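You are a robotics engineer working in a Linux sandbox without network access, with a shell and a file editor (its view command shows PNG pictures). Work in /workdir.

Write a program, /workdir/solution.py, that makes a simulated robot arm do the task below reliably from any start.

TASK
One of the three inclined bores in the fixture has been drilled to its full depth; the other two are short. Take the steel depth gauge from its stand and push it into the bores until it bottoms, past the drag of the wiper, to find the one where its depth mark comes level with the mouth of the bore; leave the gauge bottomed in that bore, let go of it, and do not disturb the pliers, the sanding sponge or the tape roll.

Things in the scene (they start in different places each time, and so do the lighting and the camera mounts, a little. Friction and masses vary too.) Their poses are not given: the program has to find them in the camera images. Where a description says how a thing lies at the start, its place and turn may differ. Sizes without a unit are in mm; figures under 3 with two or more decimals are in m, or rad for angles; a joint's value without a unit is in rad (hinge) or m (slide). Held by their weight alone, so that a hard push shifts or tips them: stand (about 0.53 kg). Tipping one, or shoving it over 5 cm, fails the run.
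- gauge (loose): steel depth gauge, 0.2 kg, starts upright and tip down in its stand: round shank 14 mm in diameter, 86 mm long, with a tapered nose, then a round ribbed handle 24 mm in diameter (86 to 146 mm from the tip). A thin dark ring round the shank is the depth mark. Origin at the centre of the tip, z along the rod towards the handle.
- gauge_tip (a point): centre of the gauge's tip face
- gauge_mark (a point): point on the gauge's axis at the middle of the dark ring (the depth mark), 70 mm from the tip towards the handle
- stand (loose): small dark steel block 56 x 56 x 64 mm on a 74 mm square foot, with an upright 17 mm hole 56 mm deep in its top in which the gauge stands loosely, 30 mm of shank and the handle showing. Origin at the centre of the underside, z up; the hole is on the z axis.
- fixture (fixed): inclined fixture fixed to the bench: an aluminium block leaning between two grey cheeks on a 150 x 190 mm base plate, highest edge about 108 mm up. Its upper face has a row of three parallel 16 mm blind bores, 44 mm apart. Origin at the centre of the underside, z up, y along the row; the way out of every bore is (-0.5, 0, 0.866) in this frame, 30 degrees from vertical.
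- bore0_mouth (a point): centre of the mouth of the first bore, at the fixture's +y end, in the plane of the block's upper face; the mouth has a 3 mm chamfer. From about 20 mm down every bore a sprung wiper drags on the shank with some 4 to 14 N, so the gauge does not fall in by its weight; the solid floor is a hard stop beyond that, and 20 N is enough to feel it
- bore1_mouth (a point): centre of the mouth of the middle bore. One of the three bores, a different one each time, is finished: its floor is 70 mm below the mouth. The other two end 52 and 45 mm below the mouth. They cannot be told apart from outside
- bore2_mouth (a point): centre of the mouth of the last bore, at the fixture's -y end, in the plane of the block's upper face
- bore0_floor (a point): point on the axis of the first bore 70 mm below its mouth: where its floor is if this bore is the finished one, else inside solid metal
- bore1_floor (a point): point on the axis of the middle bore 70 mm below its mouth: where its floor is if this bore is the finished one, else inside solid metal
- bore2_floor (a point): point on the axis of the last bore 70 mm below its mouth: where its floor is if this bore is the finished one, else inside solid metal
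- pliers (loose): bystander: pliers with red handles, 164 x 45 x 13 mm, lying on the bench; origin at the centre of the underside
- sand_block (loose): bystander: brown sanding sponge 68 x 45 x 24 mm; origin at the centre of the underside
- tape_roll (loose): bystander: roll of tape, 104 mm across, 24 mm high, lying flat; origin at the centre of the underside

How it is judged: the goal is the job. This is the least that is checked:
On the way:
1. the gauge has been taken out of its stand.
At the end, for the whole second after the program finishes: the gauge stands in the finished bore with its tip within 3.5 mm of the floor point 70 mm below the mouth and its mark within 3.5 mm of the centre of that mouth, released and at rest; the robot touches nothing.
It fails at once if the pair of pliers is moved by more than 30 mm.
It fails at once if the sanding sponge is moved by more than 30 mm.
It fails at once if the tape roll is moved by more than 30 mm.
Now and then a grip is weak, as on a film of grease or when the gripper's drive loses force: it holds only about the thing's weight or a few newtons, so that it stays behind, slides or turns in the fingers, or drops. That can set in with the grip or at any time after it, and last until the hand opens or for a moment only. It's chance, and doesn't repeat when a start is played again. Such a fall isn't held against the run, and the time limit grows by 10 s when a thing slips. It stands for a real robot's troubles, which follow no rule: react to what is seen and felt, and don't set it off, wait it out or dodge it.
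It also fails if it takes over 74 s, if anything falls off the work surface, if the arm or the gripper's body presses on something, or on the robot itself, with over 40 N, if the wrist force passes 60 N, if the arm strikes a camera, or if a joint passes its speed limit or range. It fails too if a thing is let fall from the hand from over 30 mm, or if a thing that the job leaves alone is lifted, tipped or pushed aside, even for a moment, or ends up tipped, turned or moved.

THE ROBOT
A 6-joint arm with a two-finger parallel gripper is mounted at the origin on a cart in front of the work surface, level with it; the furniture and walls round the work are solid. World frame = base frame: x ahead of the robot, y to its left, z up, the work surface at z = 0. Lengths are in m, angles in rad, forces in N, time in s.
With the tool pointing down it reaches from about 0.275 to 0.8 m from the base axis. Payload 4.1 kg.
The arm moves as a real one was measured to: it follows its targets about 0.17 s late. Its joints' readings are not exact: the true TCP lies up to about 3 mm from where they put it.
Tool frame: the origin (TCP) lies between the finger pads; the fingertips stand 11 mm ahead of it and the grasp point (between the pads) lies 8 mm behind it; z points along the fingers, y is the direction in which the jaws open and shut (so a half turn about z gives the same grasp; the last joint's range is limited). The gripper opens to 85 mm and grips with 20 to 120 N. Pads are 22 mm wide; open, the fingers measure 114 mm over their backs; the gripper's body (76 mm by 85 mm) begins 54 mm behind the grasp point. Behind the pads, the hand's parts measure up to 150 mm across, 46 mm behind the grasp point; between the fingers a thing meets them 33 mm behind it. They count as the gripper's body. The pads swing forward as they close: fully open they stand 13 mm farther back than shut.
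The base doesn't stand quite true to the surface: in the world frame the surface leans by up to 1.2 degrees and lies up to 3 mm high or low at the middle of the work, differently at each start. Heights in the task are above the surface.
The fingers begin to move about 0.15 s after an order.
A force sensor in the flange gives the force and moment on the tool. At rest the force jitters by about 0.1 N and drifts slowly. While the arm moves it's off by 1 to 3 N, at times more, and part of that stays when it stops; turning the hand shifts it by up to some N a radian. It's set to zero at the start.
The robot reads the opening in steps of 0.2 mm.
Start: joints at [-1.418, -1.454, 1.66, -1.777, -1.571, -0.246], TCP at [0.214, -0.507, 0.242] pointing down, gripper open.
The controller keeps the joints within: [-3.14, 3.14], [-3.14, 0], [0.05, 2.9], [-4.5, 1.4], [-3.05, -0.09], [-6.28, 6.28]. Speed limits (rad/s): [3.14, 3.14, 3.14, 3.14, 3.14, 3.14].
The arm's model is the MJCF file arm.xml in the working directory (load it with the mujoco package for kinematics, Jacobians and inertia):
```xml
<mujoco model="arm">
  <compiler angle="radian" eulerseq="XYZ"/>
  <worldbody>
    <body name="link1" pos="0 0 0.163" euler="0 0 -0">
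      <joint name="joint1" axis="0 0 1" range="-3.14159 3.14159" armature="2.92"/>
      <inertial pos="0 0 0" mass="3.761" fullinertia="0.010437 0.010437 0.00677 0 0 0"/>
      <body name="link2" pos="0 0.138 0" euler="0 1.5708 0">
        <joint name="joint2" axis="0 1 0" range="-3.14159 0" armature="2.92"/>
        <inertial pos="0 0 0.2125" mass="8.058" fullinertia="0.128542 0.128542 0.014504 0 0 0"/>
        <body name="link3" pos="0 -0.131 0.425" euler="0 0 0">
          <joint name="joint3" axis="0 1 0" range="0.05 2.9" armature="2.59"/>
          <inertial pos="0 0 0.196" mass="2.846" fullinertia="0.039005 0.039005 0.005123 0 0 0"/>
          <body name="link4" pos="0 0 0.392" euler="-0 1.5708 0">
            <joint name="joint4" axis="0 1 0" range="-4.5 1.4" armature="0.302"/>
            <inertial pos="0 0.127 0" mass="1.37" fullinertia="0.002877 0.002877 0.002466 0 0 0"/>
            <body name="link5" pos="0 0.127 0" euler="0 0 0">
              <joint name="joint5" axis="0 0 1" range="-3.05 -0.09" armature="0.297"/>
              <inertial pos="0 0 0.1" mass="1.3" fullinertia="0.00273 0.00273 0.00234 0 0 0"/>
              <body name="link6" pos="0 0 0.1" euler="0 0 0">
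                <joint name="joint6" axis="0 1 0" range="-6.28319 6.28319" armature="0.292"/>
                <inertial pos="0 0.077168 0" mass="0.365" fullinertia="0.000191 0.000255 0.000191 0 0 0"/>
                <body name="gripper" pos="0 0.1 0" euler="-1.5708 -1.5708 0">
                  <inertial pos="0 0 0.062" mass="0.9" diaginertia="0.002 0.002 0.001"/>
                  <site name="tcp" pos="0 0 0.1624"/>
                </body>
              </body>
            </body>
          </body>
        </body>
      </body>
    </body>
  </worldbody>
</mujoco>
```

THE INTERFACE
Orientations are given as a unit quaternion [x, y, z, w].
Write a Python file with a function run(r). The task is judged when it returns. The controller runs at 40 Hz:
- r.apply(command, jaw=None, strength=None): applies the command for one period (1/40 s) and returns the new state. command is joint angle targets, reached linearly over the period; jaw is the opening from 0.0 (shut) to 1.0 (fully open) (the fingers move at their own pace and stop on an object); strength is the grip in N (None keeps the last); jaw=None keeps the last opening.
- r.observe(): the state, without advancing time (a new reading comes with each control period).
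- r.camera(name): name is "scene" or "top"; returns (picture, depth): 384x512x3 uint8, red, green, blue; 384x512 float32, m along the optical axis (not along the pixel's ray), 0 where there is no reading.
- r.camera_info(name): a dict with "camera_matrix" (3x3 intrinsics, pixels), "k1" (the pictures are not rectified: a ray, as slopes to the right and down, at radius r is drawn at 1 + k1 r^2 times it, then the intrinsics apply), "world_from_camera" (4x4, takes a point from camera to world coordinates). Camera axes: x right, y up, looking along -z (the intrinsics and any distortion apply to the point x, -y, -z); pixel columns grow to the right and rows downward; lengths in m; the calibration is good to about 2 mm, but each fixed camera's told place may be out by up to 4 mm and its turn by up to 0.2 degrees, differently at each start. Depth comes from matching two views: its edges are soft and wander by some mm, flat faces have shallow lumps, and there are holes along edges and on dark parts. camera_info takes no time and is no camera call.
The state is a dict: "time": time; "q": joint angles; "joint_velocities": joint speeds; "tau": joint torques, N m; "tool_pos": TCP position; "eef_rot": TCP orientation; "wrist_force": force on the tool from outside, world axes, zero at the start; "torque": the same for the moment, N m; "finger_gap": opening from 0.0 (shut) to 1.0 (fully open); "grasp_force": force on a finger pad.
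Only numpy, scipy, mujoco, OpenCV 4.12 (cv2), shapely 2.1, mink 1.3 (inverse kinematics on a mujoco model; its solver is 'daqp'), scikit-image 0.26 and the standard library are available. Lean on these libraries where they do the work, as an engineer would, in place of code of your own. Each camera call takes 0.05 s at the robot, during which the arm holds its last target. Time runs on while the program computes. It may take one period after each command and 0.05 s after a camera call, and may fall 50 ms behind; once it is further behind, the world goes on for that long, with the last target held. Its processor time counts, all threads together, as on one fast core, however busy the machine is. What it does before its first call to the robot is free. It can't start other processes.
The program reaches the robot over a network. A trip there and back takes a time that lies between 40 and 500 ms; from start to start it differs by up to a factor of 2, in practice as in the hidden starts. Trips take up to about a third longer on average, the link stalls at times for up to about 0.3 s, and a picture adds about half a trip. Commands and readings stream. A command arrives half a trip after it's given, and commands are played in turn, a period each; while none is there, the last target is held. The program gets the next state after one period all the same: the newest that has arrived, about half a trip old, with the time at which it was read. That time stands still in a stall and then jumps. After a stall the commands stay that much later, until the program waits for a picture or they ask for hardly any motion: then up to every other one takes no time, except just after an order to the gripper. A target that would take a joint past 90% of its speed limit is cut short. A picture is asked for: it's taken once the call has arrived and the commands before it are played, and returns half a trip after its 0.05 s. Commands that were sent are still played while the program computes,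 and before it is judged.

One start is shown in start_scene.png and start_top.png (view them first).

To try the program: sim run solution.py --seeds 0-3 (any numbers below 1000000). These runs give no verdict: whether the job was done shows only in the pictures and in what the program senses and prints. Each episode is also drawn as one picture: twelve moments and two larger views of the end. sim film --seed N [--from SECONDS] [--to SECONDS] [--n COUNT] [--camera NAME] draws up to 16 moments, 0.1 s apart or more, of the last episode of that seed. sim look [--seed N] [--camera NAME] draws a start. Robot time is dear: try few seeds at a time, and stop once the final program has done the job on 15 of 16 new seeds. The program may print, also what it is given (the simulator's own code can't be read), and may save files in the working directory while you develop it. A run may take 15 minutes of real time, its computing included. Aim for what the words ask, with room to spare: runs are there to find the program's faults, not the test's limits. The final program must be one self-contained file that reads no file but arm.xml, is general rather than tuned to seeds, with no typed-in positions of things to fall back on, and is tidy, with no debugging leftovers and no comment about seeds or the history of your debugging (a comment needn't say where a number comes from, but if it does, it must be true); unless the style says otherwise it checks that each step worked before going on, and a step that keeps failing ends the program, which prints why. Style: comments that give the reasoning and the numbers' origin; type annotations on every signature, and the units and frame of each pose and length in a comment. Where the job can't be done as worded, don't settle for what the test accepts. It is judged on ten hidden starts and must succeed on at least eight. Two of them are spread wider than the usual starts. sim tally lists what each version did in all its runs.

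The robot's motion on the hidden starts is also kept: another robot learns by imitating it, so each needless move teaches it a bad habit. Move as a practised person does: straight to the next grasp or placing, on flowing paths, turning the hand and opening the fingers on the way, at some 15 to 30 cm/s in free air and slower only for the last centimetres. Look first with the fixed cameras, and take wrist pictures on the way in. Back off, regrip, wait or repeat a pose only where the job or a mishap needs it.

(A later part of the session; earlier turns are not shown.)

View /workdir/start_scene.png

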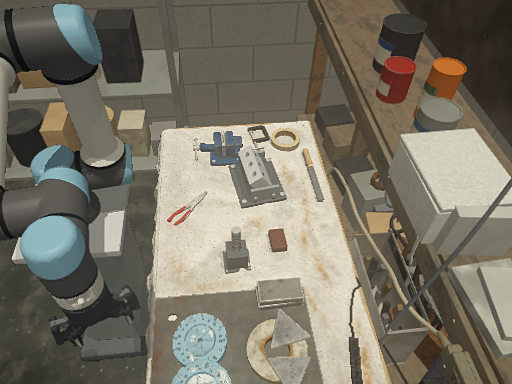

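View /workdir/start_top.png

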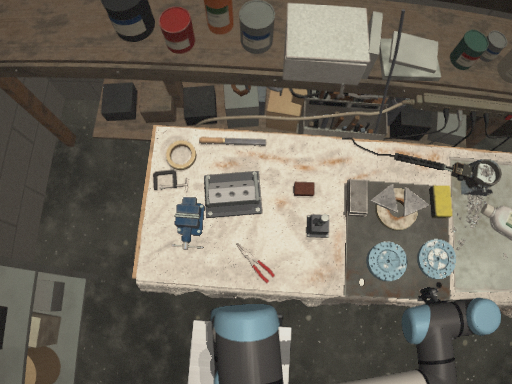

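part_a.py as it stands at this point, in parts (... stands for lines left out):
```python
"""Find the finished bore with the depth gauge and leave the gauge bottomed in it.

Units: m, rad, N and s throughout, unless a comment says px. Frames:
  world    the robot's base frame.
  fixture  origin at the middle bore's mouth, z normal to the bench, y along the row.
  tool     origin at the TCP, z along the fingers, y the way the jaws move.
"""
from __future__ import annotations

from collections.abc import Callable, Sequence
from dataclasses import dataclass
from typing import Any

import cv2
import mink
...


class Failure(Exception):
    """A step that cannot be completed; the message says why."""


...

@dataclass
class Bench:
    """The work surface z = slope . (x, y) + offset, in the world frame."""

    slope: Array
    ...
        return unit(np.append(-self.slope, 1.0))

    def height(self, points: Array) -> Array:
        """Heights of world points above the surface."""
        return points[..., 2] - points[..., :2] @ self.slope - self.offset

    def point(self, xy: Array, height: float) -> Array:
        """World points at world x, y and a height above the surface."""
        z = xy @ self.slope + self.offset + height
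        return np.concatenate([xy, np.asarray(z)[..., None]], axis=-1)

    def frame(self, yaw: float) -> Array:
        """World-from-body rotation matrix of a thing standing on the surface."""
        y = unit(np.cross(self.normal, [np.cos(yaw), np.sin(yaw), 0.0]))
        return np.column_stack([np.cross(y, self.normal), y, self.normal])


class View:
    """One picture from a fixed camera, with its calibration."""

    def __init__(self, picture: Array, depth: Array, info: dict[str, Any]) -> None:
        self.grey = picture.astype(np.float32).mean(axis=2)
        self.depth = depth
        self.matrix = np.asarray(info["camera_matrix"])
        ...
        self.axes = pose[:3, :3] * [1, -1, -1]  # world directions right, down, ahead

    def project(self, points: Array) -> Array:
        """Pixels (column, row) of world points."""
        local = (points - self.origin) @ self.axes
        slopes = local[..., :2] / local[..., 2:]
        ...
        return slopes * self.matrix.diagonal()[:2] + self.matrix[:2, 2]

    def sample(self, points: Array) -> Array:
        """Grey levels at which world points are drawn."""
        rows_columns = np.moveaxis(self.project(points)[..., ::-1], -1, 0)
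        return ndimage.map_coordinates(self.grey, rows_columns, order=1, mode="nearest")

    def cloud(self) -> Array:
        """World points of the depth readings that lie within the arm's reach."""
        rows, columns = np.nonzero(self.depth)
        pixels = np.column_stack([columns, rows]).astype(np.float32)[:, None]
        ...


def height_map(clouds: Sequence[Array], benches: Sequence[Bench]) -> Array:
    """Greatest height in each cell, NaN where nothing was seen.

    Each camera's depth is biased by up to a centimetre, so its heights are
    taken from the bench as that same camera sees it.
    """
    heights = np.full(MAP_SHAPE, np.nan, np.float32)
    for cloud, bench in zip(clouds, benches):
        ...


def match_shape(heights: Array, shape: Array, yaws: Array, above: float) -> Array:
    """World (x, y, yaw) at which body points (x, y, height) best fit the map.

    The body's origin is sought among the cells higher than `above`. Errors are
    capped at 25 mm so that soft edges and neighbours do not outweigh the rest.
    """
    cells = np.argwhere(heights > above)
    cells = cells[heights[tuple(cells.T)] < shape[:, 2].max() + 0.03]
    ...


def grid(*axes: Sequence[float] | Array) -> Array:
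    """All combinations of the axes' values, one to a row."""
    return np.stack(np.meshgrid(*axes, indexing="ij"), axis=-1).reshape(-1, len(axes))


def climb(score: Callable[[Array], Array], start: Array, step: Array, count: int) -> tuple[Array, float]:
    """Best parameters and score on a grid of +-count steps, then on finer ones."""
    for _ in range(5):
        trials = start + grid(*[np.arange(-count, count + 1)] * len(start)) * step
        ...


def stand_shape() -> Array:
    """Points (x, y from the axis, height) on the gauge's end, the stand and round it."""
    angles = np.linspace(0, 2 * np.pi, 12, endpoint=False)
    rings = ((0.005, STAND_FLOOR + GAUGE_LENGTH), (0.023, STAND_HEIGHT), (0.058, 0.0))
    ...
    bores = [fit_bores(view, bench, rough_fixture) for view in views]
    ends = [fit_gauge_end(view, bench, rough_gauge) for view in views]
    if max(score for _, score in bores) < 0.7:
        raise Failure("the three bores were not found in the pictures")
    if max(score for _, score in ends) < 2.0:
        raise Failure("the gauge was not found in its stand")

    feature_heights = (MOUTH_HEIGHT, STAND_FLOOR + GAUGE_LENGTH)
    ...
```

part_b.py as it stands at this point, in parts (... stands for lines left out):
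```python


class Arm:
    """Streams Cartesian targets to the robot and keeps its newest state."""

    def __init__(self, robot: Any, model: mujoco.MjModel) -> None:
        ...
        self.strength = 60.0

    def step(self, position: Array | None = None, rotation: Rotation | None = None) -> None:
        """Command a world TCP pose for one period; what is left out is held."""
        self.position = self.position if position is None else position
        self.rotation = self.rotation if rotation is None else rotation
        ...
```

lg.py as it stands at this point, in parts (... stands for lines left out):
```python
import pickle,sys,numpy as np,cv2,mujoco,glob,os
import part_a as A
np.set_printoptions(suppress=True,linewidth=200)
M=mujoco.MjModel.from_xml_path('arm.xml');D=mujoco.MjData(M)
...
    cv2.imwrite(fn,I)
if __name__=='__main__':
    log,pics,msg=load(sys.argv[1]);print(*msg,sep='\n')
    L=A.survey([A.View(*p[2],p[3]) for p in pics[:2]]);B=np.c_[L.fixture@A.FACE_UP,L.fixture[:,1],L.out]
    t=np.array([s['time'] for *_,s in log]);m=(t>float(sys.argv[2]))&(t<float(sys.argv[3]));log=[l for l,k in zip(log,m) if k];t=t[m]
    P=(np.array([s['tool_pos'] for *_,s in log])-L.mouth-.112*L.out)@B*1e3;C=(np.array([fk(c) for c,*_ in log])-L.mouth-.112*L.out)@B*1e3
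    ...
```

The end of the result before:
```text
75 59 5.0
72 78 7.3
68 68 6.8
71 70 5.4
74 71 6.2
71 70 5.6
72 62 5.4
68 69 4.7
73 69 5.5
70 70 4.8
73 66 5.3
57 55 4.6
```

```bash
cd /workdir; cat > solution.py <<'E'
"""Find the finished bore with the depth gauge and leave the gauge bottomed in it.

The fixed cameras locate the gauge and the fixture. The gauge is gripped along
its axis and pushed into one bore after another, nearest first, until it bottoms
at the full depth. After letting go, a picture confirms where it stands. If the
gauge slips, it is found again (in the stand, in a bore or lying) and gripped anew.

Units are m, rad, N and s unless a comment says otherwise. Frames:
  world    the robot's base frame.
  fixture  origin at the middle bore's mouth, z normal to the bench, y along the row.
  tool     origin at the TCP, z along the fingers, y the way the jaws move.
A "depth" is how far the gauge's tip is below a bore's mouth, along the bore.
"""
from __future__ import annotations

from collections.abc import Callable, Sequence
from dataclasses import dataclass
from typing import Any

import cv2
import mink
import mujoco
import numpy as np
from scipy import ndimage, optimize
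from scipy.spatial.transform import Rotation

Array = np.ndarray
X, Y, Z = np.eye(3)

# Gauge (task sheet; the radius of the nose's flat is estimated from pictures).
GAUGE_LENGTH = 0.146
SHANK_LENGTH = 0.086
SHANK_RADIUS = 0.007
HANDLE_RADIUS = 0.012
TIP_RADIUS = 0.003
GAUGE_WEIGHT = 0.2 * 9.81
# Stand, heights above the bench (task sheet: 64 mm tall, hole 56 mm deep).
STAND_HEIGHT = 0.064
STAND_FLOOR = 0.008
# Fixture (task sheet); directions in the fixture frame.
BORE_PITCH = 0.044
BORE_OUT = np.array([-0.5, 0.0, np.sqrt(0.75)])
FACE_UP = np.cross(Y, BORE_OUT)  # up the slope of the drilled face
SHALLOWEST = 0.045
# In the pictures the row lies 22 mm down the face from the 108 mm high ridge.
MOUTH_HEIGHT = 0.097
# The dark disc seen in a bore lies down in the chamfer; comparing it with the
# depths and side forces felt puts the mouth this far from it (fixture frame).
DISC_TO_MOUTH = 0.0017 * BORE_OUT - 0.001 * FACE_UP


class Failure(Exception):
    """A step that cannot be completed; the message says why."""


class Slip(Exception):
    """The gauge is not where it should be in the fingers and needs a new grip."""


def unit(v: Array) -> Array:
    """Vectors scaled to length 1 along the last axis."""
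    return v / np.linalg.norm(v, axis=-1, keepdims=True)


def grid(*axes: Sequence[float] | Array) -> Array:
    """All combinations of the axes' values, one to a row."""
    return np.stack(np.meshgrid(*axes, indexing="ij"), axis=-1).reshape(-1, len(axes))


# ---------------------------------------------------------------- perception

REACH = (0.275, 0.80)  # from the base axis, tool pointing down (task sheet)
CELL = 0.004  # side of a height-map cell, a little over a pixel's footprint
MAP_ORIGIN = np.array([0.2, -0.8])  # world x, y of cell (0, 0)
MAP_SHAPE = (175, 400)  # cells in x and y: all the bench within reach


@dataclass
class Bench:
    """The work surface z = slope . (x, y) + offset, in the world frame."""

    slope: Array
    offset: float

    @property
    def normal(self) -> Array:
        """World unit normal, pointing up."""
        return unit(np.append(-self.slope, 1.0))

    def height(self, points: Array) -> Array:
        """Heights of world points above the surface."""
        return points[..., 2] - points[..., :2] @ self.slope - self.offset

    def point(self, xy: Array, height: Array | float) -> Array:
        """World points at world x, y and a height above the surface."""
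        z = xy @ self.slope + self.offset + height
        return np.concatenate([xy, np.asarray(z)[..., None]], axis=-1)

    def frame(self, yaw: float) -> Array:
        """World-from-body rotation matrix of a thing standing on the surface."""
        y = unit(np.cross(self.normal, [np.cos(yaw), np.sin(yaw), 0.0]))
        return np.column_stack([np.cross(y, self.normal), y, self.normal])


class View:
    """One picture from a fixed camera, with its calibration.

    `shift` (px) and `scale` (of the depth) are the corrections found by `survey`.
    """

    def __init__(self, picture: Array, depth: Array, info: dict[str, Any],
                 shift: Array | float = 0.0, scale: float = 1.0) -> None:
        self.grey = picture.astype(np.float32).mean(axis=2)
        self.depth = depth * scale
        self.matrix = np.array(info["camera_matrix"], float)
        self.matrix[:2, 2] += shift
        self.k1 = float(info["k1"])
        pose = np.asarray(info["world_from_camera"])
        self.origin = pose[:3, 3]  # world
        self.axes = pose[:3, :3] * [1, -1, -1]  # world directions right, down, ahead

    def project(self, points: Array) -> Array:
        """Pixels (column, row) of world points."""
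        local = (points - self.origin) @ self.axes
        slopes = local[..., :2] / local[..., 2:]
        slopes = slopes * (1 + self.k1 * (slopes**2).sum(axis=-1, keepdims=True))
        return slopes * self.matrix.diagonal()[:2] + self.matrix[:2, 2]

    def sample(self, points: Array) -> Array:
        """Grey levels at which world points are drawn."""
        rows_columns = np.moveaxis(self.project(points)[..., ::-1], -1, 0)
        return ndimage.map_coordinates(self.grey, rows_columns, order=1, mode="nearest")

    def beyond(self, points: Array) -> Array:
        """How far behind world points the surface seen there lies; NaN in holes."""
        rows_columns = np.moveaxis(self.project(points)[..., ::-1], -1, 0)
        depth = ndimage.map_coordinates(self.depth, rows_columns, order=0)
        return np.where(depth > 0, depth - (points - self.origin) @ self.axes[:, 2], np.nan)

    def cloud(self) -> Array:
        """World points of the depth readings that lie within the arm's reach."""
        rows, columns = np.nonzero(self.depth)
        pixels = np.column_stack([columns, rows]).astype(np.float32)[:, None]
        slopes = cv2.undistortPoints(pixels, self.matrix, np.array([self.k1, 0, 0, 0]))[:, 0]
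        rays = np.column_stack([slopes, np.ones(len(slopes))])
        points = (rays * self.depth[rows, columns, None]) @ self.axes.T + self.origin
        radius = np.hypot(points[:, 0], points[:, 1])
        return points[(points[:, 0] > REACH[0]) & (radius < REACH[1] + 0.05)]


def fit_bench(cloud: Array) -> Bench:
    """The plane through the world points near z = 0, trimmed of what lies on it."""
    points = cloud[np.abs(cloud[:, 2]) < 0.03][::3]
    design = np.column_stack([points[:, :2], np.ones(len(points))])
    keep = np.ones(len(points), bool)
    for _ in range(8):
        plane = np.linalg.lstsq(design[keep], points[keep, 2], rcond=None)[0]
        error = points[:, 2] - design @ plane
        keep = np.abs(error) < 2.5 * error[keep].std()
    return Bench(plane[:2], plane[2])


def map_cells(xy: Array) -> tuple[Array, Array]:
    """Height-map indices of world x, y, clipped to the map's border."""
    cells = np.clip(np.rint((xy - MAP_ORIGIN) / CELL).astype(int), 0, np.array(MAP_SHAPE) - 1)
    return cells[..., 0], cells[..., 1]


def height_map(clouds: Sequence[Array], benches: Sequence[Bench]) -> Array:
    """Greatest height in each cell, NaN where nothing was seen.

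    A camera's depth is biased by up to a centimetre, so its heights are taken
    from the bench as that same camera sees it.
    """
    heights = np.full(MAP_SHAPE, np.nan)
    for cloud, bench in zip(clouds, benches):
        np.fmax.at(heights, map_cells(cloud[:, :2]), bench.height(cloud))
    return heights


def match_shape(heights: Array, shape: Array, yaws: Array, above: float) -> Array:
    """World (x, y, yaw) at which body points (x, y, height) best fit the map.

    The body's origin is sought among the cells higher than `above`. Errors are
    capped at 25 mm so that soft edges and neighbours do not outweigh the rest.
    """
    places = MAP_ORIGIN + CELL * np.argwhere((heights > above) & (heights < shape[:, 2].max() + 0.03))
    if not len(places):
        raise Failure("nothing as tall as the fixture or the gauge stands on the bench")
    costs = []
    for yaw in yaws:
        turned = Rotation.from_euler("z", yaw).apply(shape)[:, :2]
        error = np.abs(heights[map_cells(places[:, None] + turned)] - shape[:, 2])
        costs.append(np.nan_to_num(np.minimum(error, 0.025), nan=0.015).mean(axis=1))
    turn, place = np.unravel_index(np.argmin(costs), np.shape(costs))
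    return np.append(places[place], yaws[turn])


def fixture_shape() -> Array:
    """Points (x, y in the fixture frame, height) on the block and the base plate."""
    face = grid([-0.016, 0.0, 0.014], np.linspace(-0.064, 0.064, 7))
    face = np.column_stack([face, MOUTH_HEIGHT + face[:, 0] * np.tan(np.pi / 6)])
    back = grid([0.032], np.linspace(-0.06, 0.06, 4), [0.085])
    plate = grid([-0.045, 0.085], np.linspace(-0.06, 0.06, 4), [0.012])
    return np.vstack([face, back, plate])


def stand_shape() -> Array:
    """Points (x, y from the axis, height) on the gauge's end, the stand and round it."""
    angles = np.linspace(0, 2 * np.pi, 12, endpoint=False)
    rings = ((0.005, STAND_FLOOR + GAUGE_LENGTH), (0.023, STAND_HEIGHT), (0.058, 0.0))
    return np.array([[r * np.cos(a), r * np.sin(a), h] for r, h in rings for a in angles])


def climb(score: Callable[[Array], Array], start: Array, step: Array, count: int) -> tuple[Array, float]:
    """Best parameters and score on a grid of +-count steps, then on finer ones."""
    for _ in range(5):
        trials = start + grid(*[np.arange(-count, count + 1)] * len(start)) * step
        scores = score(trials)
        start, step, count = trials[scores.argmax()], step / 2, 1
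    return start, float(scores.max())


def contrast(step: Array) -> Array:
    """Strength of grey-level steps; the root keeps one stray edge from outvoting an outline."""
    return np.sqrt(np.abs(step) + 4) - 2


def fit_bores(view: View, bench: Bench, guess: Array) -> tuple[Array, float]:
    """World (x, y, yaw) of the middle bore's dark disc, and the match's correlation.

    The pattern is three dark 16 mm discs on a plain face, whatever the light.
    """
    spots = grid(np.linspace(-0.0135, 0.0135, 10), np.linspace(-0.0585, 0.0585, 40))
    radius = np.min([np.hypot(spots[:, 0], spots[:, 1] - k * BORE_PITCH) for k in (-1, 0, 1)], axis=0)
    spots, radius = spots[radius < 0.0155], radius[radius < 0.0155]
    pattern = np.clip((radius - 0.0065) / 0.004, 0, 1)
    pattern = unit(pattern - pattern.mean())
    local = spots[:, :1] * FACE_UP + spots[:, 1:] * Y

    def score(poses: Array) -> Array:
        yaws, which = np.unique(poses[:, 2], return_inverse=True)
        turned = np.array([local @ bench.frame(yaw).T for yaw in yaws])[which]
        grey = view.sample(turned + bench.point(poses[:, :2], MOUTH_HEIGHT)[:, None])
        grey -= grey.mean(axis=1, keepdims=True)
        return grey @ pattern / (np.linalg.norm(grey, axis=1) + 1e-6)

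    return climb(score, guess, np.array([0.004, 0.004, 0.05]), 4)


def fit_gauge_end(view: View, bench: Bench, guess: Array) -> tuple[Array, float]:
    """World x, y of the end face of the gauge in its stand, and its outline's contrast.

    The bright face can melt into the bench behind it, but it stands out from the
    dark handle below it, and the handle's sides from their background.
    """
    top = STAND_FLOOR + GAUGE_LENGTH
    towards = view.origin - bench.point(guess, top)
    frame = bench.frame(np.arctan2(towards[1], towards[0]))
    angles = np.linspace(-np.pi, np.pi, 24, endpoint=False)
    rim = np.column_stack([np.cos(angles), np.sin(angles), 0 * angles]) @ frame.T
    near = np.flatnonzero(np.abs(angles) < np.pi / 2.5)
    sides = grid([-1, 1], np.linspace(0.008, 0.05, 5))
    outward = np.vstack([rim, sides[:, :1] * frame[:, 1]])
    edge = HANDLE_RADIUS * outward
    edge[len(rim):] -= sides[:, 1:] * bench.normal

    def score(places: Array) -> Array:
        at = bench.point(places, top)[:, None] + edge
        step = view.sample(at - 0.002 * outward) - view.sample(at + 0.002 * outward)
        votes = contrast(step)
        votes[:, near] *= 2 * np.sign(step[:, near])
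        return votes.mean(axis=1)

    return climb(score, guess, np.array([0.0015, 0.0015]), 10)


@dataclass
class Layout:
    """Where things were at the start, in the world frame."""

    bench: Bench
    stand_floor: Array  # the tip of the gauge standing in its stand
    mouth: Array  # of the middle bore
    fixture: Array  # world-from-fixture rotation matrix
    heights: Array  # height map
    corrections: list[tuple[Array, float]]  # each camera's shift and scale, as in View


def survey(views: Sequence[View]) -> Layout:
    """Locate the fixture and the gauge: roughly by depth, then finely by grey levels."""
    clouds = [view.cloud() for view in views]
    benches = [fit_bench(cloud) for cloud in clouds]
    heights = height_map(clouds, benches)
    rough_fixture = match_shape(heights, fixture_shape(), np.radians(np.arange(-90, 91, 9)), 0.08)
    rough_gauge = match_shape(heights, stand_shape(), np.zeros(1), 0.12)[:2]

    # The surface passes within 3 mm of z = 0 at the middle of the work, which is
    # closer than the depth tells it; the depth gives only its lean.
    middle = (rough_fixture[:2] + rough_gauge) / 2
    slope = np.mean([bench.slope for bench in benches], axis=0)
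    bench = Bench(slope, -slope @ middle)
    bores = [fit_bores(view, bench, rough_fixture) for view in views]
    ends = [fit_gauge_end(view, bench, rough_gauge) for view in views]
    # True matches score from about 0.8 for the bores and 5 for the gauge.
    if max(score for _, score in bores) < 0.7:
        raise Failure("the three bores were not found in the pictures")
    if max(score for _, score in ends) < 2.5:
        raise Failure("the gauge was not found in its stand")

    # Reconcile the cameras by least squares over the bench's plane, the two
    # features' x, y and each camera's shift, all weighed by their uncertainty.
    feature_heights = np.array([MOUTH_HEIGHT, STAND_FLOOR + GAUGE_LENGTH])
    seen = np.array([view.project(bench.point(np.array([bore[0][:2], end[0]]), feature_heights))
                     for view, bore, end in zip(views, bores, ends)])
    # A feature is read to about 0.3 px; a poor match of the bores hardly counts.
    noise = np.array([[0.3 if score > 0.7 else 5.0, 0.3] for _, score in bores])[..., None]

    def unpack(p: Array) -> tuple[Bench, Array, Array]:
        plane = Bench(p[:2], p[2] - p[:2] @ middle)
        return plane, plane.point(p[3:7].reshape(2, 2), feature_heights), p[7:].reshape(-1, 2)

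    def residuals(p: Array) -> Array:
        # A camera's pose error (4 mm, 0.2 degrees) shifts its picture by about 1 px.
        _, points, shifts = unpack(p)
        drawn = np.array([view.project(points) + shift for view, shift in zip(views, shifts)])
        return np.concatenate([((drawn - seen) / noise).ravel(), shifts.ravel(),
                               (p[:2] - slope) / np.radians(0.3), [p[2] / 0.002]])

    start = np.concatenate([slope, [0], rough_fixture[:2], rough_gauge, np.zeros(2 * len(views))])
    bench, (disc, end), shifts = unpack(optimize.least_squares(residuals, start, method="lm").x)
    yaw = np.average([pose[2] for pose, _ in bores], weights=[(1.02 - score) ** -2 for _, score in bores])
    fixture = bench.frame(yaw)
    level = bench.point(middle, 0.0)[2]
    scales = [(view.origin[2] - level) / (view.origin[2] - own.point(middle, 0.0)[2])
              for view, own in zip(views, benches)]
    return Layout(bench, end - GAUGE_LENGTH * bench.normal, disc + fixture @ DISC_TO_MOUTH,
                  fixture, heights, list(zip(shifts, scales)))


def protrusion(view: View, mouth: Array, out: Array) -> float | None:
    """How far a gauge stands out of a hole (world mouth and unit axis); None if there is none.

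    Along the axis the depth picture shows the handle and then, from its end face
    on, the far background. The soft edge passes about 17 mm at the face's centre.
    """
    rise = np.arange(0.045, 0.135, 0.001)
    side = unit(np.cross(out, view.origin - mouth))
    behind = view.beyond(mouth + rise[:, None, None] * out + np.outer([-0.003, 0, 0.003], side))
    votes = np.nan_to_num(np.clip((0.017 - behind) / 0.008, -1, 1), nan=-0.3)
    votes[behind < -0.04] = 0  # hidden by the hand
    tally = np.cumsum(votes.mean(axis=1))
    return float(rise[tally.argmax()]) if tally.max() > 10 else None


def outline_score(view: View, tips: Array, axes: Array) -> Array:
    """Contrast along the outlines of gauges with world tips and unit axes (tip to handle)."""
    sight = (view.origin - tips)[:, None]
    side = unit(np.cross(axes[:, None], sight))
    along = unit(np.cross(sight, side))  # the axis as the camera sees it
    # Distance from the tip, offset to the side, and the outward direction (side, along).
    outline = np.array([[d, s * SHANK_RADIUS, s, 0] for d in np.linspace(0.012, 0.08, 8) for s in (-1, 1)]
                       + [[d, s * HANDLE_RADIUS, s, 0] for d in np.linspace(0.094, 0.14, 6) for s in (-1, 1)]
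                       + [[0, s * TIP_RADIUS, s * 0.7, -0.7] for s in (-1, 0, 1)]
                       + [[SHANK_LENGTH + 0.002, s * 0.0095, s * 0.7, -0.7] for s in (-1, 1)]
                       + [[GAUGE_LENGTH, s * 0.005, 0, 1] for s in (-1, 0, 1)])
    length, offset, sideways, lengthways = outline.T[..., None]
    edge = tips[:, None] + length * axes[:, None] + offset * side
    outward = 0.0025 * (sideways * side + lengthways * along)
    return contrast(view.sample(edge - outward) - view.sample(edge + outward)).mean(axis=1)


def find_fallen_gauge(views: Sequence[View], layout: Layout) -> tuple[Array, Array]:
    """World tip and unit axis (tip to handle) of a gauge that lies somewhere new."""
    heights = height_map([view.cloud() for view in views], [layout.bench] * len(views))
    # Averaged over the handle's width, it shows as a rise of 15 mm or so.
    rise = ndimage.uniform_filter(np.clip(np.nan_to_num(heights - layout.heights), -0.025, 0.025), 5)
    rise[~(heights < 0.1)] = 0
    peaks = np.argwhere((rise == ndimage.maximum_filter(rise, 11)) & (rise > 0.007))
    peaks = peaks[np.argsort(-rise[tuple(peaks.T)])][:4]
    handle_middle = (SHANK_LENGTH + GAUGE_LENGTH) / 2

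    def pose(p: Array) -> tuple[Array, Array]:
        # Rows of world x, y and height of the handle's middle, then yaw and pitch.
        yaw, pitch = p[:, 3], p[:, 4]
        axes = np.column_stack([np.cos(yaw) * np.cos(pitch), np.sin(yaw) * np.cos(pitch), np.sin(pitch)])
        return layout.bench.point(p[:, :2], p[:, 2]) - handle_middle * axes, axes

    def score(p: Array) -> Array:
        return np.mean([outline_score(view, *pose(p)) for view in views], axis=0)

    fits = []
    for peak in peaks:
        x, y = MAP_ORIGIN + CELL * peak
        below = np.nan_to_num(layout.heights[tuple(peak)])
        spread = np.arange(-0.015, 0.016, 0.003)
        trials = grid(x + spread, y + spread, [max(below - 0.004, 0) + HANDLE_RADIUS], np.radians(range(0, 360, 5)), [0])
        for start in trials[np.argsort(-outline_score(views[0], *pose(trials)))[:3]]:
            fits.append(climb(score, start, np.array([0.003, 0.003, 0.004, 0.03, 0.07]), 2))
    best, best_score = max(fits, key=lambda fit: fit[1], default=(None, 0.0))
    if best_score < 3.5:
        raise Failure("the gauge has fallen and was not found")
    best[2] = max(best[2], HANDLE_RADIUS)
    tips, axes = pose(best[None])
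    return tips[0], axes[0]


# -------------------------------------------------------------------- motion

PERIOD = 0.025
TRAVEL_SPEED = 0.28
ACCELERATION = 0.9
TURN_RADIUS = 0.25  # weighs a turn as travel: 1.1 rad/s at the travel speed
MAX_JOINT_STEP = 2.0 * PERIOD  # about two thirds of the joints' speed limit
MAX_OPENING = 0.085
OPENING = 0.056  # 16 mm of room on either side of the handle
GRIP = 60.0  # holds over 50 N along the handle, well above any push used here


@dataclass
class Waypoint:
    """A TCP pose to pass on a path, in the world frame."""

    position: Array
    rotation: Rotation
    blend: float = 0.0  # distance from the corner at which rounding begins
    speed: float = TRAVEL_SPEED  # limit on the leg that leads here


def plan_path(points: Sequence[Waypoint], last_speed: float) -> tuple[Array, Rotation]:
    """World positions and rotations, one a period, from rest along a path with rounded corners."""
    base = points[0].rotation
    nodes = np.array([np.append(p.position, TURN_RADIUS * (p.rotation * base.inv()).as_rotvec()) for p in points])
    legs = np.diff(nodes, axis=0)
    lengths = np.linalg.norm(legs, axis=1) + 1e-9
    blends = np.array([0.0] + [p.blend for p in points[1:-1]] + [0.0])
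    room = np.minimum(1.0, lengths / (blends[:-1] + blends[1:] + 1e-9))
    t = np.linspace(0, 1, 40, endpoint=False)[:, None]
    pieces, limits, here = [], [], nodes[0]
    for i, leg in enumerate(legs / lengths[:, None]):
        corner = nodes[i + 1]
        enter = corner - leg * blends[i + 1] * room[i]
        pieces.append(here + t * (enter - here))
        limits.append(np.full(len(t), points[i + 1].speed))
        if i + 1 < len(legs):
            here = corner + legs[i + 1] / lengths[i + 1] * blends[i + 1] * room[i + 1]
            pieces.append((1 - t) ** 2 * enter + 2 * t * (1 - t) * corner + t**2 * here)
            limits.append(np.linspace(points[i + 1].speed, points[i + 2].speed, len(t)))
    curve = np.vstack(pieces + [nodes[-1]])
    limit = np.concatenate(limits + [[points[-1].speed]])

    # Resample evenly, slow down for the bends, then bound the acceleration both ways.
    arc = np.append(0, np.cumsum(np.linalg.norm(np.diff(curve, axis=0), axis=1) + 1e-9))
    even, ds = np.linspace(0, arc[-1], int(arc[-1] / 0.001) + 4, retstep=True)
    curve = np.column_stack([np.interp(even, arc, column) for column in curve.T])
    bend = np.linalg.norm(np.gradient(np.gradient(curve, ds, axis=0), ds, axis=0), axis=1)
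    squared = np.minimum(np.interp(even, arc, limit) ** 2, ACCELERATION / (bend + 1e-6))
    squared[0], squared[-1] = 0.0, last_speed**2
    gain = 2 * ACCELERATION * even
    squared = np.minimum.accumulate(squared - gain) + gain
    squared = np.minimum.accumulate((squared + gain)[::-1])[::-1] - gain
    speed = np.sqrt(np.maximum(squared, 1e-10))
    times = np.append(0, np.cumsum(2 * ds / (speed[:-1] + speed[1:])))
    ticks = np.linspace(0, times[-1], int(times[-1] / PERIOD) + 2)[1:]
    poses = np.column_stack([np.interp(ticks, times, column) for column in curve.T])
    return poses[:, :3], Rotation.from_rotvec(poses[:, 3:] / TURN_RADIUS) * base


class Arm:
    """Streams Cartesian targets to the robot and keeps its newest state."""

    def __init__(self, robot: Any, model: mujoco.MjModel) -> None:
        self.robot = robot
        self.state = robot.observe()
        self.joints = mink.Configuration(model, np.array(self.state["q"]))
        self.task = mink.FrameTask("tcp", "site", position_cost=1.0, orientation_cost=0.3)
        self.position = np.array(self.state["tool_pos"])  # commanded TCP, world
        self.rotation = Rotation.from_quat(self.state["eef_rot"])  # commanded, world from tool
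        self.opening = MAX_OPENING  # commanded

    @property
    def gap(self) -> float:
        """Measured opening of the jaws."""
        return self.state["finger_gap"] * MAX_OPENING

    @property
    def force(self) -> Array:
        """Measured force on the tool, world axes."""
        return np.asarray(self.state["wrist_force"])

    def step(self, position: Array | None = None, rotation: Rotation | None = None) -> None:
        """Command a world TCP pose for one period; what is left out is held."""
        self.position = self.position if position is None else position
        self.rotation = self.rotation if rotation is None else rotation
        self.task.set_target(mink.SE3.from_rotation_and_translation(
            mink.SO3(self.rotation.as_quat(scalar_first=True)), self.position))
        before = self.joints.q
        for _ in range(2):
            velocity = mink.solve_ik(self.joints, [self.task], 1.0, "daqp", damping=1e-6)
            self.joints.integrate_inplace(velocity, 1.0)
        if np.linalg.norm(self.task.compute_error(self.joints)[:3]) > 0.003:
            raise Failure(f"the arm cannot reach {self.position.round(3)}")
        change = self.joints.q - before
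        parts = int(np.abs(change).max() / MAX_JOINT_STEP) + 1
        for part in range(1, parts + 1):
            self.state = self.robot.apply(before + change * part / parts,
                                          jaw=self.opening / MAX_OPENING, strength=GRIP)

    def follow(self, points: Sequence[Waypoint], last_speed: float = 0.0,
               watch: Callable[[], None] | None = None) -> None:
        """Move through waypoints; `watch` runs every period and may raise to stop."""
        for position, rotation in zip(*plan_path([Waypoint(self.position, self.rotation), *points], last_speed)):
            self.step(position, rotation)
            if watch:
                watch()

    def hold_until(self, done: Callable[[], bool], timeout: float) -> bool:
        """Keep still until `done`; False if the time ran out first."""
        for _ in range(round(timeout / PERIOD)):
            if done():
                return True
            self.step()
        return done()

    def settle(self) -> None:
        """Let the arm, which runs some 0.2 s late, come to its target."""
        self.hold_until(lambda: np.linalg.norm(self.state["tool_pos"] - self.position) < 0.003, 1.0)


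# ----------------------------------------------------------------------- job

CAMERAS = ("top", "scene")
# The TCP's distance from the gauge's tip. The hand's body, 41 mm behind the TCP,
# is then 7 mm clear of the handle's end, which is also as far as it can slip back.
GRIP_AT = 0.112
# Pushing against a floor, measured: force per metre that the target is past the
# point of contact, and per metre that it is past the TCP's reading.
CONTACT_STIFFNESS = 23e3
SERVO_STIFFNESS = 32e3
FLOOR_FORCE = 20.0  # above any wiper's drag (task sheet)
PRESS_FORCE = 25.0  # aimed at once the floor is touched
WORST_FORCE = 36.0  # reached if the link stalls just as the floor is touched
DRAG_FORCE = 2.0  # between the sensor's wander and the lightest drag
YIELD_RATE = 0.0004  # m/s sideways per N; gentle enough for the link's delay
PUSH_SPEED = 0.05
# Measured: the drag sets in 22 to 28 mm down and, on the way out, ends 27 to 32 mm
# down. So no floor is nearer than 17 mm to its onset, wherever the gauge is held.
WIPER_TO_FLOOR = 0.015
WIPER_CLEAR = 0.018
# Floors lie at 45, 52 and 70 mm. A felt depth is good to 3 mm, a seen one to 5 mm.
FELT_SHORT = 0.058
FELT_FULL = 0.065
SEEN_FULL = 0.062
MAX_GRIPS = 6


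@dataclass
class Gauge:
    """Where the free gauge is."""

    tip: Array  # world
    axis: Array  # world unit vector from the tip to the handle
    place: str  # "stand", "bore" or "bench"


@dataclass
class Stroke:
    """What one push into a bore felt like."""

    depth: float  # at which it stopped, going by where the gauge should be in the hand
    dragged: float  # distance travelled against the wiper before that


class Job:
    """The task's steps and what has been learnt so far."""

    def __init__(self, robot: Any, model: mujoco.MjModel) -> None:
        self.robot = robot
        self.arm = Arm(robot, model)
        self.home = Waypoint(self.arm.position, self.arm.rotation)  # out of both cameras' way
        self.layout = survey([View(*robot.camera(name), robot.camera_info(name)) for name in CAMERAS])
        # World unit directions: out of the bores, up the face, along the row, up from the bench.
        self.out, self.face_up, self.row, self.up = np.array([BORE_OUT, FACE_UP, Y, Z]) @ self.layout.fixture.T
        # Bores are numbered -1, 0, 1 along the row and tried from the stand's side.
        self.order = sorted((-1, 0, 1), key=lambda k: -k * (self.layout.stand_floor - self.layout.mouth) @ self.row)
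        self.bore = self.order[0]
        self.short: set[int] = set()
        self.offset = np.zeros(3)  # world: felt sideways correction to the mouths
        self.tare = np.zeros(3)  # world force read with the gauge held free, in line with the bores
        self.tip = GRIP_AT * Z  # the held gauge's tip, tool frame
        self.axis = -Z  # the held gauge's axis from the tip to the handle, tool frame
        self.doubt = 0.0  # how far off a felt depth may be with this grip

    # Geometry and sensing

    @property
    def mouth(self) -> Array:
        """World mouth of the present bore, as felt."""
        return self.layout.mouth + self.bore * BORE_PITCH * self.row + self.offset

    @property
    def slanted(self) -> bool:
        """Whether the gauge is held across the fingers, as it is when taken from the bench."""
        return bool(self.axis @ Z > -0.9)

    def depth(self, tcp: Array) -> float:
        """Depth of the held gauge in the present bore for a world TCP position."""
        return float((self.mouth - tcp - self.arm.rotation.apply(self.tip)) @ self.out)

    def hand(self, ahead: Array, jaws: Array) -> Rotation:
        """World-from-tool rotation with z ahead and y along +-jaws, whichever is the lesser turn."""
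        y = unit(jaws - ahead * (jaws @ ahead))
        y *= np.copysign(1.0, y @ self.arm.rotation.apply(Y))
        return Rotation.from_matrix(np.column_stack([np.cross(y, ahead), y, ahead]))

    def on_axis(self, depth: float, rotation: Rotation, blend: float = 0.0, speed: float = TRAVEL_SPEED) -> Waypoint:
        """The waypoint that puts the held gauge's tip at a depth in the present bore."""
        return Waypoint(self.mouth - depth * self.out - rotation.apply(self.tip), rotation, blend, speed)

    def look(self, name: str) -> View:
        """A new picture, corrected as the survey found."""
        return View(*self.robot.camera(name), self.robot.camera_info(name),
                    *self.layout.corrections[CAMERAS.index(name)])

    def grip_is_weak(self) -> bool:
        """Whether the gripper's drive has lost force."""
        return self.arm.state["grasp_force"] < GRIP / 2

    def check_held(self) -> None:
        """Raise Slip if the jaws have closed past the handle."""
        if self.arm.gap < 1.5 * HANDLE_RADIUS:
            raise Slip("the gauge is not between the fingers")

    # Taking the gauge and letting it go

    def grip(self, gauge: Gauge) -> None:
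        """Go to the handle and close on it."""
        arm = self.arm
        if gauge.place == "bench":
            position, rotation = self.bench_grasp(gauge)
        else:
            # With the jaws in the plane of the tilt, the gauge's weight rests on
            # a pad and does not turn it in the fingers.
            position = gauge.tip + GRIP_AT * gauge.axis
            rotation = self.hand(-gauge.axis, self.layout.fixture[:, 0])
        back = -rotation.apply(Z)
        path = [Waypoint(position, rotation, speed=0.15)]
        aside = np.linalg.norm(np.cross(arm.position - position, back))
        if gauge.place == "bench":
            path.insert(0, Waypoint(position + 0.05 * back, rotation, 0.02))
            path.insert(0, Waypoint(position + 0.05 * back + 0.16 * self.up, rotation, 0.08))
        elif aside > 0.01:
            # The fingertips are level with the handle's end 45 mm out.
            path.insert(0, Waypoint(position + 0.11 * back, rotation, 0.05))
        arm.opening = OPENING
        arm.follow(path)
        if gauge.place == "bore":
            self.tare = arm.force - GAUGE_WEIGHT * Z
        # The fingers start 0.15 s late, by when the arm has caught up.
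        arm.opening = 0.0
        self.tip = rotation.inv().apply(gauge.tip - position)
        self.axis = rotation.inv().apply(gauge.axis)
        closed = arm.hold_until(lambda: not self.grip_is_weak() or arm.gap < HANDLE_RADIUS, 1.5)
        self.check_held()
        if not closed or arm.gap > 2.5 * HANDLE_RADIUS:
            raise Slip("the fingers did not close firmly on the handle")

    def bench_grasp(self, gauge: Gauge) -> tuple[Array, Rotation]:
        """World TCP position and rotation for taking a lying gauge.

        The fingers lean towards the tip, at 60 degrees to the gauge, so that the
        hand need lean only 30 degrees the other way when the gauge is in a bore.
        """
        jaws = unit(np.cross(gauge.axis, self.up))
        over = np.cross(jaws, gauge.axis)
        rotation = self.hand(-0.5 * gauge.axis - np.sqrt(0.75) * over, jaws)
        # The pads' lowest corner is 15 mm under the TCP, so 4.5 mm off the bench.
        position = gauge.tip + GRIP_AT * gauge.axis + 0.0075 * over
        fingers = grid([-0.011, 0.011], [-0.04, -0.028, 0.028, 0.04], [0.005, -0.02])
        body = grid([-0.038, 0, 0.038], np.linspace(-0.075, 0.075, 7), [-0.054])
        points = position + rotation.apply(np.vstack([fingers, body]))
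        # The map's lumps reach about 12 mm.
        if np.any(self.layout.heights[map_cells(points[:, :2])] > self.layout.bench.height(points) + 0.012):
            raise Failure("the gauge has fallen where the fingers have no room")
        return position, rotation

    def let_go(self) -> None:
        """Open the fingers and draw them back until the camera sees past them."""
        arm = self.arm
        held = arm.gap > 1.5 * HANDLE_RADIUS
        arm.opening = OPENING
        if not arm.hold_until(lambda: arm.gap > 2.4 * HANDLE_RADIUS, 2.0):
            raise Failure("the fingers do not open")
        back = arm.position - (0.07 if held else 0.02) * arm.rotation.apply(Z)
        arm.follow([Waypoint(back, arm.rotation)])
        arm.settle()

    def find_gauge(self) -> Gauge:
        """Look for the free gauge in the bores, then in the stand, then anywhere."""
        layout, view = self.layout, self.look("scene")
        for bore in sorted(self.order, key=lambda k: k != self.bore):
            mouth = layout.mouth + bore * BORE_PITCH * self.row
            length = protrusion(view, mouth, self.out)
            if length is not None:
                self.bore = bore
                return Gauge(self.mouth - (GAUGE_LENGTH - length) * self.out, self.out, "bore")
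        if protrusion(view, layout.stand_floor + (STAND_HEIGHT - STAND_FLOOR) * self.up, self.up) is not None:
            # The gauge is loose in the stand and may have come to rest leaning.
            end, _ = fit_gauge_end(view, layout.bench, layout.stand_floor[:2])
            axis = unit(layout.bench.point(end, STAND_FLOOR + GAUGE_LENGTH) - layout.stand_floor)
            return Gauge(layout.stand_floor, axis, "stand")
        # The arm hides the bench from the top camera.
        clear = self.arm.position + max(self.home.position[2] - self.arm.position[2], 0.02) * Z
        self.arm.follow([Waypoint(clear, self.arm.rotation, 0.04), self.home])
        self.arm.settle()
        return Gauge(*find_fallen_gauge([self.look(name) for name in CAMERAS], layout), "bench")

    # Moving the held gauge

    def approach(self, path: Sequence[Waypoint], watch: Callable[[], None]) -> None:
        """Follow a path that ends just short of a mouth, taring the force on the way in."""
        readings = []

        def note() -> None:
            self.check_held()
            watch()
            readings.append(self.arm.force)

        self.arm.follow(path, PUSH_SPEED, note)
        self.tare = np.median(readings[-10:], axis=0)

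    def carry(self, gauge: Gauge) -> None:
        """Lift the gauge from the stand or the bench and bring it to the present bore."""
        arm, start = self.arm, self.arm.position

        def watch() -> None:
            # A grip that fails before the tip has left the stand is best renewed there.
            if self.grip_is_weak() and np.linalg.norm(arm.position - start) < STAND_HEIGHT - STAND_FLOOR:
                arm.follow([Waypoint(start, arm.rotation, speed=0.1)])
                arm.settle()
                raise Slip("the grip has gone weak")

        if self.slanted:
            # The hand comes to lean over the block's ridge.
            rotation = Rotation.align_vectors([self.out, -self.face_up], [self.axis, Z], [np.inf, 1])[0]
            path = [Waypoint(start + 0.24 * self.up, arm.rotation, 0.06), self.on_axis(-0.11, rotation, 0.05)]
        else:
            # Straight for 80 mm, out of the 56 mm hole; the tip then passes over
            # the fixture's 108 mm ridge with 30 mm to spare.
            rotation = self.hand(-self.out, self.face_up)
            path = [Waypoint(start + 0.14 * gauge.axis, arm.rotation, 0.06), self.on_axis(-0.06, rotation, 0.03)]
        self.approach([*path, self.on_axis(-0.01 - self.doubt, rotation, speed=0.1)], watch)

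    def next_bore(self) -> None:
        """Pull the gauge out of a short bore and bring it to the next one."""
        arm, last = self.arm, self.bore
        dragging: set[float] = set()  # times of the readings with drag where there should be none

        def watch() -> None:
            if 0 < self.depth(arm.state["tool_pos"]) < WIPER_CLEAR and (arm.force - self.tare) @ self.out < -DRAG_FORCE:
                dragging.add(arm.state["time"])
            if len(dragging) > 1:
                # The hand has slid up the handle, and the tip may still be in the bore.
                self.bore = last
                arm.follow([self.on_axis(self.depth(arm.position), arm.rotation)])
                self.doubt = 0.03
                self.push(feel_mouth=False)
                raise Slip("the gauge slid in the fingers on the way out")

        path = [self.on_axis(-0.026, arm.rotation, 0.014, speed=0.12)]
        self.bore = next(k for k in self.order if k not in self.short)
        path += [self.on_axis(-0.026, arm.rotation, 0.014), self.on_axis(-0.008, arm.rotation, speed=0.08)]
        self.approach(path, watch)

    def push(self, feel_mouth: bool) -> Stroke:
        """Push the gauge along the bore until it stops, yielding to side forces.

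        Readings and commands are late and may stall, so reacting to the force
        cannot bound it. Wherever something hard may lie, the target instead leads
        the measured position by so little that even reaching it is harmless.
        """
        arm, out = self.arm, self.out
        felt: list[tuple[float, float]] = []  # depth and load along the bore
        free = self.depth(arm.state["tool_pos"])  # last depth without drag
        speed = PUSH_SPEED if self.depth(arm.position) < 0 else 0.0
        deadline = arm.state["time"] + 20.0
        while arm.state["time"] < deadline:
            self.check_held()
            depth, target = self.depth(arm.state["tool_pos"]), self.depth(arm.position)
            force = arm.force - self.tare
            load = force @ out
            felt.append((depth, load))
            if depth > 0.085:
                raise Slip("the hand has passed the deepest floor without meeting it")
            if load < DRAG_FORCE:
                free = depth
            # The wiper's drag builds up over millimetres, a hard stop's force at once.
            touching = load > 4 + min(old for at, old in felt if at > depth - 0.0004)

            if load > FLOOR_FORCE - 3:
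                clear = depth
            elif feel_mouth and depth < self.doubt:
                clear = -self.doubt
            else:
                onset = free if load >= DRAG_FORCE else max(free, 0.0)
                clear = min(SHALLOWEST - self.doubt, onset + WIPER_TO_FLOOR)
            allowed = PRESS_FORCE if touching else WORST_FORCE
            room = max(depth, clear) + load / SERVO_STIFFNESS + (allowed - load) / CONTACT_STIFFNESS - target
            speed = min(speed + ACCELERATION * PERIOD, PUSH_SPEED, np.sqrt(ACCELERATION * max(room, 0)) + 0.002)

            side = force - load * out
            drift = YIELD_RATE * PERIOD * side * max(0.0, 1 - DRAG_FORCE / (np.linalg.norm(side) + 1e-9))
            if touching and depth > WIPER_CLEAR:
                drift *= 0  # friction on the floor says nothing about the bore's place
            self.offset = self.offset + drift
            arm.step(arm.position - out * min(speed * PERIOD, room) + drift)
            if load > FLOOR_FORCE and (depth > WIPER_CLEAR or self.stuck(felt)):
                return Stroke(depth, depth - free)
        raise Failure("the gauge neither advances nor bottoms")

    @staticmethod
    def stuck(felt: Sequence[tuple[float, float]]) -> bool:
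        """Whether the last 0.4 s brought no progress, as they would on the chamfer."""
        return len(felt) > 16 and felt[-1][0] - felt[-17][0] < 0.0003

    def probe(self, feel_mouth: bool) -> Stroke:
        """Bottom the gauge in the present bore, feeling for the mouth if the tip lands beside it."""
        arm, centre = self.arm, self.offset
        # Nose and chamfer catch up to about 8 mm of error.
        turns = np.radians([0, 180, 90, 270, 45, 225, 135, 315])
        for turn in [*turns, None]:
            stroke = self.push(feel_mouth)
            if not feel_mouth or stroke.depth > self.doubt + 0.005 or stroke.dragged > WIPER_TO_FLOOR:
                return stroke
            lifted = self.on_axis(stroke.depth - 0.008, arm.rotation, 0.003)
            if turn is None:
                arm.follow([lifted])
                break
            print("The tip landed beside the mouth; trying next to it.")
            self.offset = centre + 0.009 * (np.cos(turn) * self.face_up + np.sin(turn) * self.row)
            arm.follow([lifted, self.on_axis(stroke.depth - 0.008, arm.rotation)], watch=self.check_held)
            arm.settle()
        raise Failure("the mouth of the bore was not found")

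    # The whole task

    def search(self, gauge: Gauge) -> Stroke:
        """Take the gauge and try bores until one does not plainly feel short."""
        self.grip(gauge)
        if gauge.place != "bore":
            self.bore = next(k for k in self.order if k not in self.short)
            self.carry(gauge)
        feel_mouth = gauge.place != "bore"
        while True:
            if self.bore in self.short:
                self.next_bore()
            stroke = self.probe(feel_mouth)
            feel_mouth = False
            print(f"Bore {1 - self.bore} stops the gauge {1000 * stroke.depth:.0f} mm down.")
            # A short bore drags for 30 mm at most and the finished one for over 40.
            plainly_short = SHALLOWEST - self.doubt - 0.002 < stroke.depth < FELT_SHORT and stroke.dragged < 0.037
            # A poor grip is renewed here, where the bore holds the gauge.
            if not plainly_short or len(self.short) == 2 or self.slanted or self.grip_is_weak():
                return stroke
            self.short.add(self.bore)

    def run(self) -> None:
        """Search, let go and check by sight; grip again for as long as that is needed."""
        gauge = Gauge(self.layout.stand_floor, self.up, "stand")
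        for _ in range(MAX_GRIPS):
            self.doubt = 0.004 if gauge.place == "stand" else 0.008
            try:
                stroke = self.search(gauge)
            except Slip as slip:
                print(f"Slip: {slip}.")
                stroke = None
            self.let_go()
            gauge = self.find_gauge()
            if stroke is None or gauge.place != "bore":
                continue
            seen = (self.mouth - gauge.tip) @ self.out
            # Even pushed by the hand's body, a gauge in a short bore cannot feel full.
            felt_full = stroke.depth > FELT_FULL and not self.slanted
            if seen > (FELT_SHORT if felt_full else SEEN_FULL):
                print(f"Done: the gauge is bottomed in bore {1 - self.bore}, seen {1000 * seen:.0f} mm down.")
                return
            print(f"The gauge is seen only {1000 * seen:.0f} mm down.")
            if not felt_full and seen > SHALLOWEST - 0.008:
                # If all three seem short, one of the earlier verdicts was wrong.
                self.short = {self.bore} if len(self.short) == 2 else self.short | {self.bore}
        raise Failure(f"the gauge is not in the finished bore after {MAX_GRIPS} grips")


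def run(r: Any) -> None:
    """Do the task with the robot `r`, or print why it could not be done."""
    model = mujoco.MjModel.from_xml_path("arm.xml")
    try:
        Job(r, model).run()
    except Failure as failure:
        print(f"Stopped: {failure}.")
E
sed -i 's/import part_a as A/import solution as A/; s/L.fixture\[:,1\],L.out\]/L.fixture[:,1],L.fixture@A.BORE_OUT];L.out=B[:,2]/' lg.py
cat solution.py rec.py > dev.py; sim run dev.py --seeds 12-14 | grep -v -e printed;  python lg.py last 0 70 >/dev/null
```

View /workdir/pics/z.png

```text
seed 12: ran (18.55 s, 0.12 s of it while the program computed)
  peaks (forces smoothed over 0.04 s; joint_speed as a share of its limit): {'wrist_N': 28.82, 'joint_speed': 0.37}
    log 221700
    8.8 Bore 2 stops the gauge 45 mm down.
    15.7 Bore 1 stops the gauge 70 mm down.
    16.9 Done: the gauge is bottomed in bore 1, seen 74 mm down.
seed 13: ran (24.1 s, 0.15 s of it while the program computed)
  peaks (forces smoothed over 0.04 s; joint_speed as a share of its limit): {'wrist_N': 31.78, 'joint_speed': 0.34}
    log 274066
    8.8 Bore 2 stops the gauge 45 mm down.
    13.0 Bore 1 stops the gauge 52 mm down.
    20.9 Bore 0 stops the gauge 69 mm down.
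    22.5 Done: the gauge is bottomed in bore 0, seen 71 mm down.
seed 14: ran (21.01 s, 0.15 s of it while the program computed)
  peaks (forces smoothed over 0.04 s; joint_speed as a share of its limit): {'wrist_N': 23.25, 'joint_speed': 0.22}
    log 221828
    9.9 Bore 2 stops the gauge 52 mm down.
    18.1 Bore 1 stops the gauge 70 mm down.
    19.4 Done: the gauge is bottomed in bore 1, seen 68 mm down.
seed 12 drawn, picture: /workdir/pics/film_29_12.png
seed 13 drawn, picture: /workdir/pics/film_29_13.png
seed 14 drawn, picture: /workdir/pics/film_29_14.png
3 run
```

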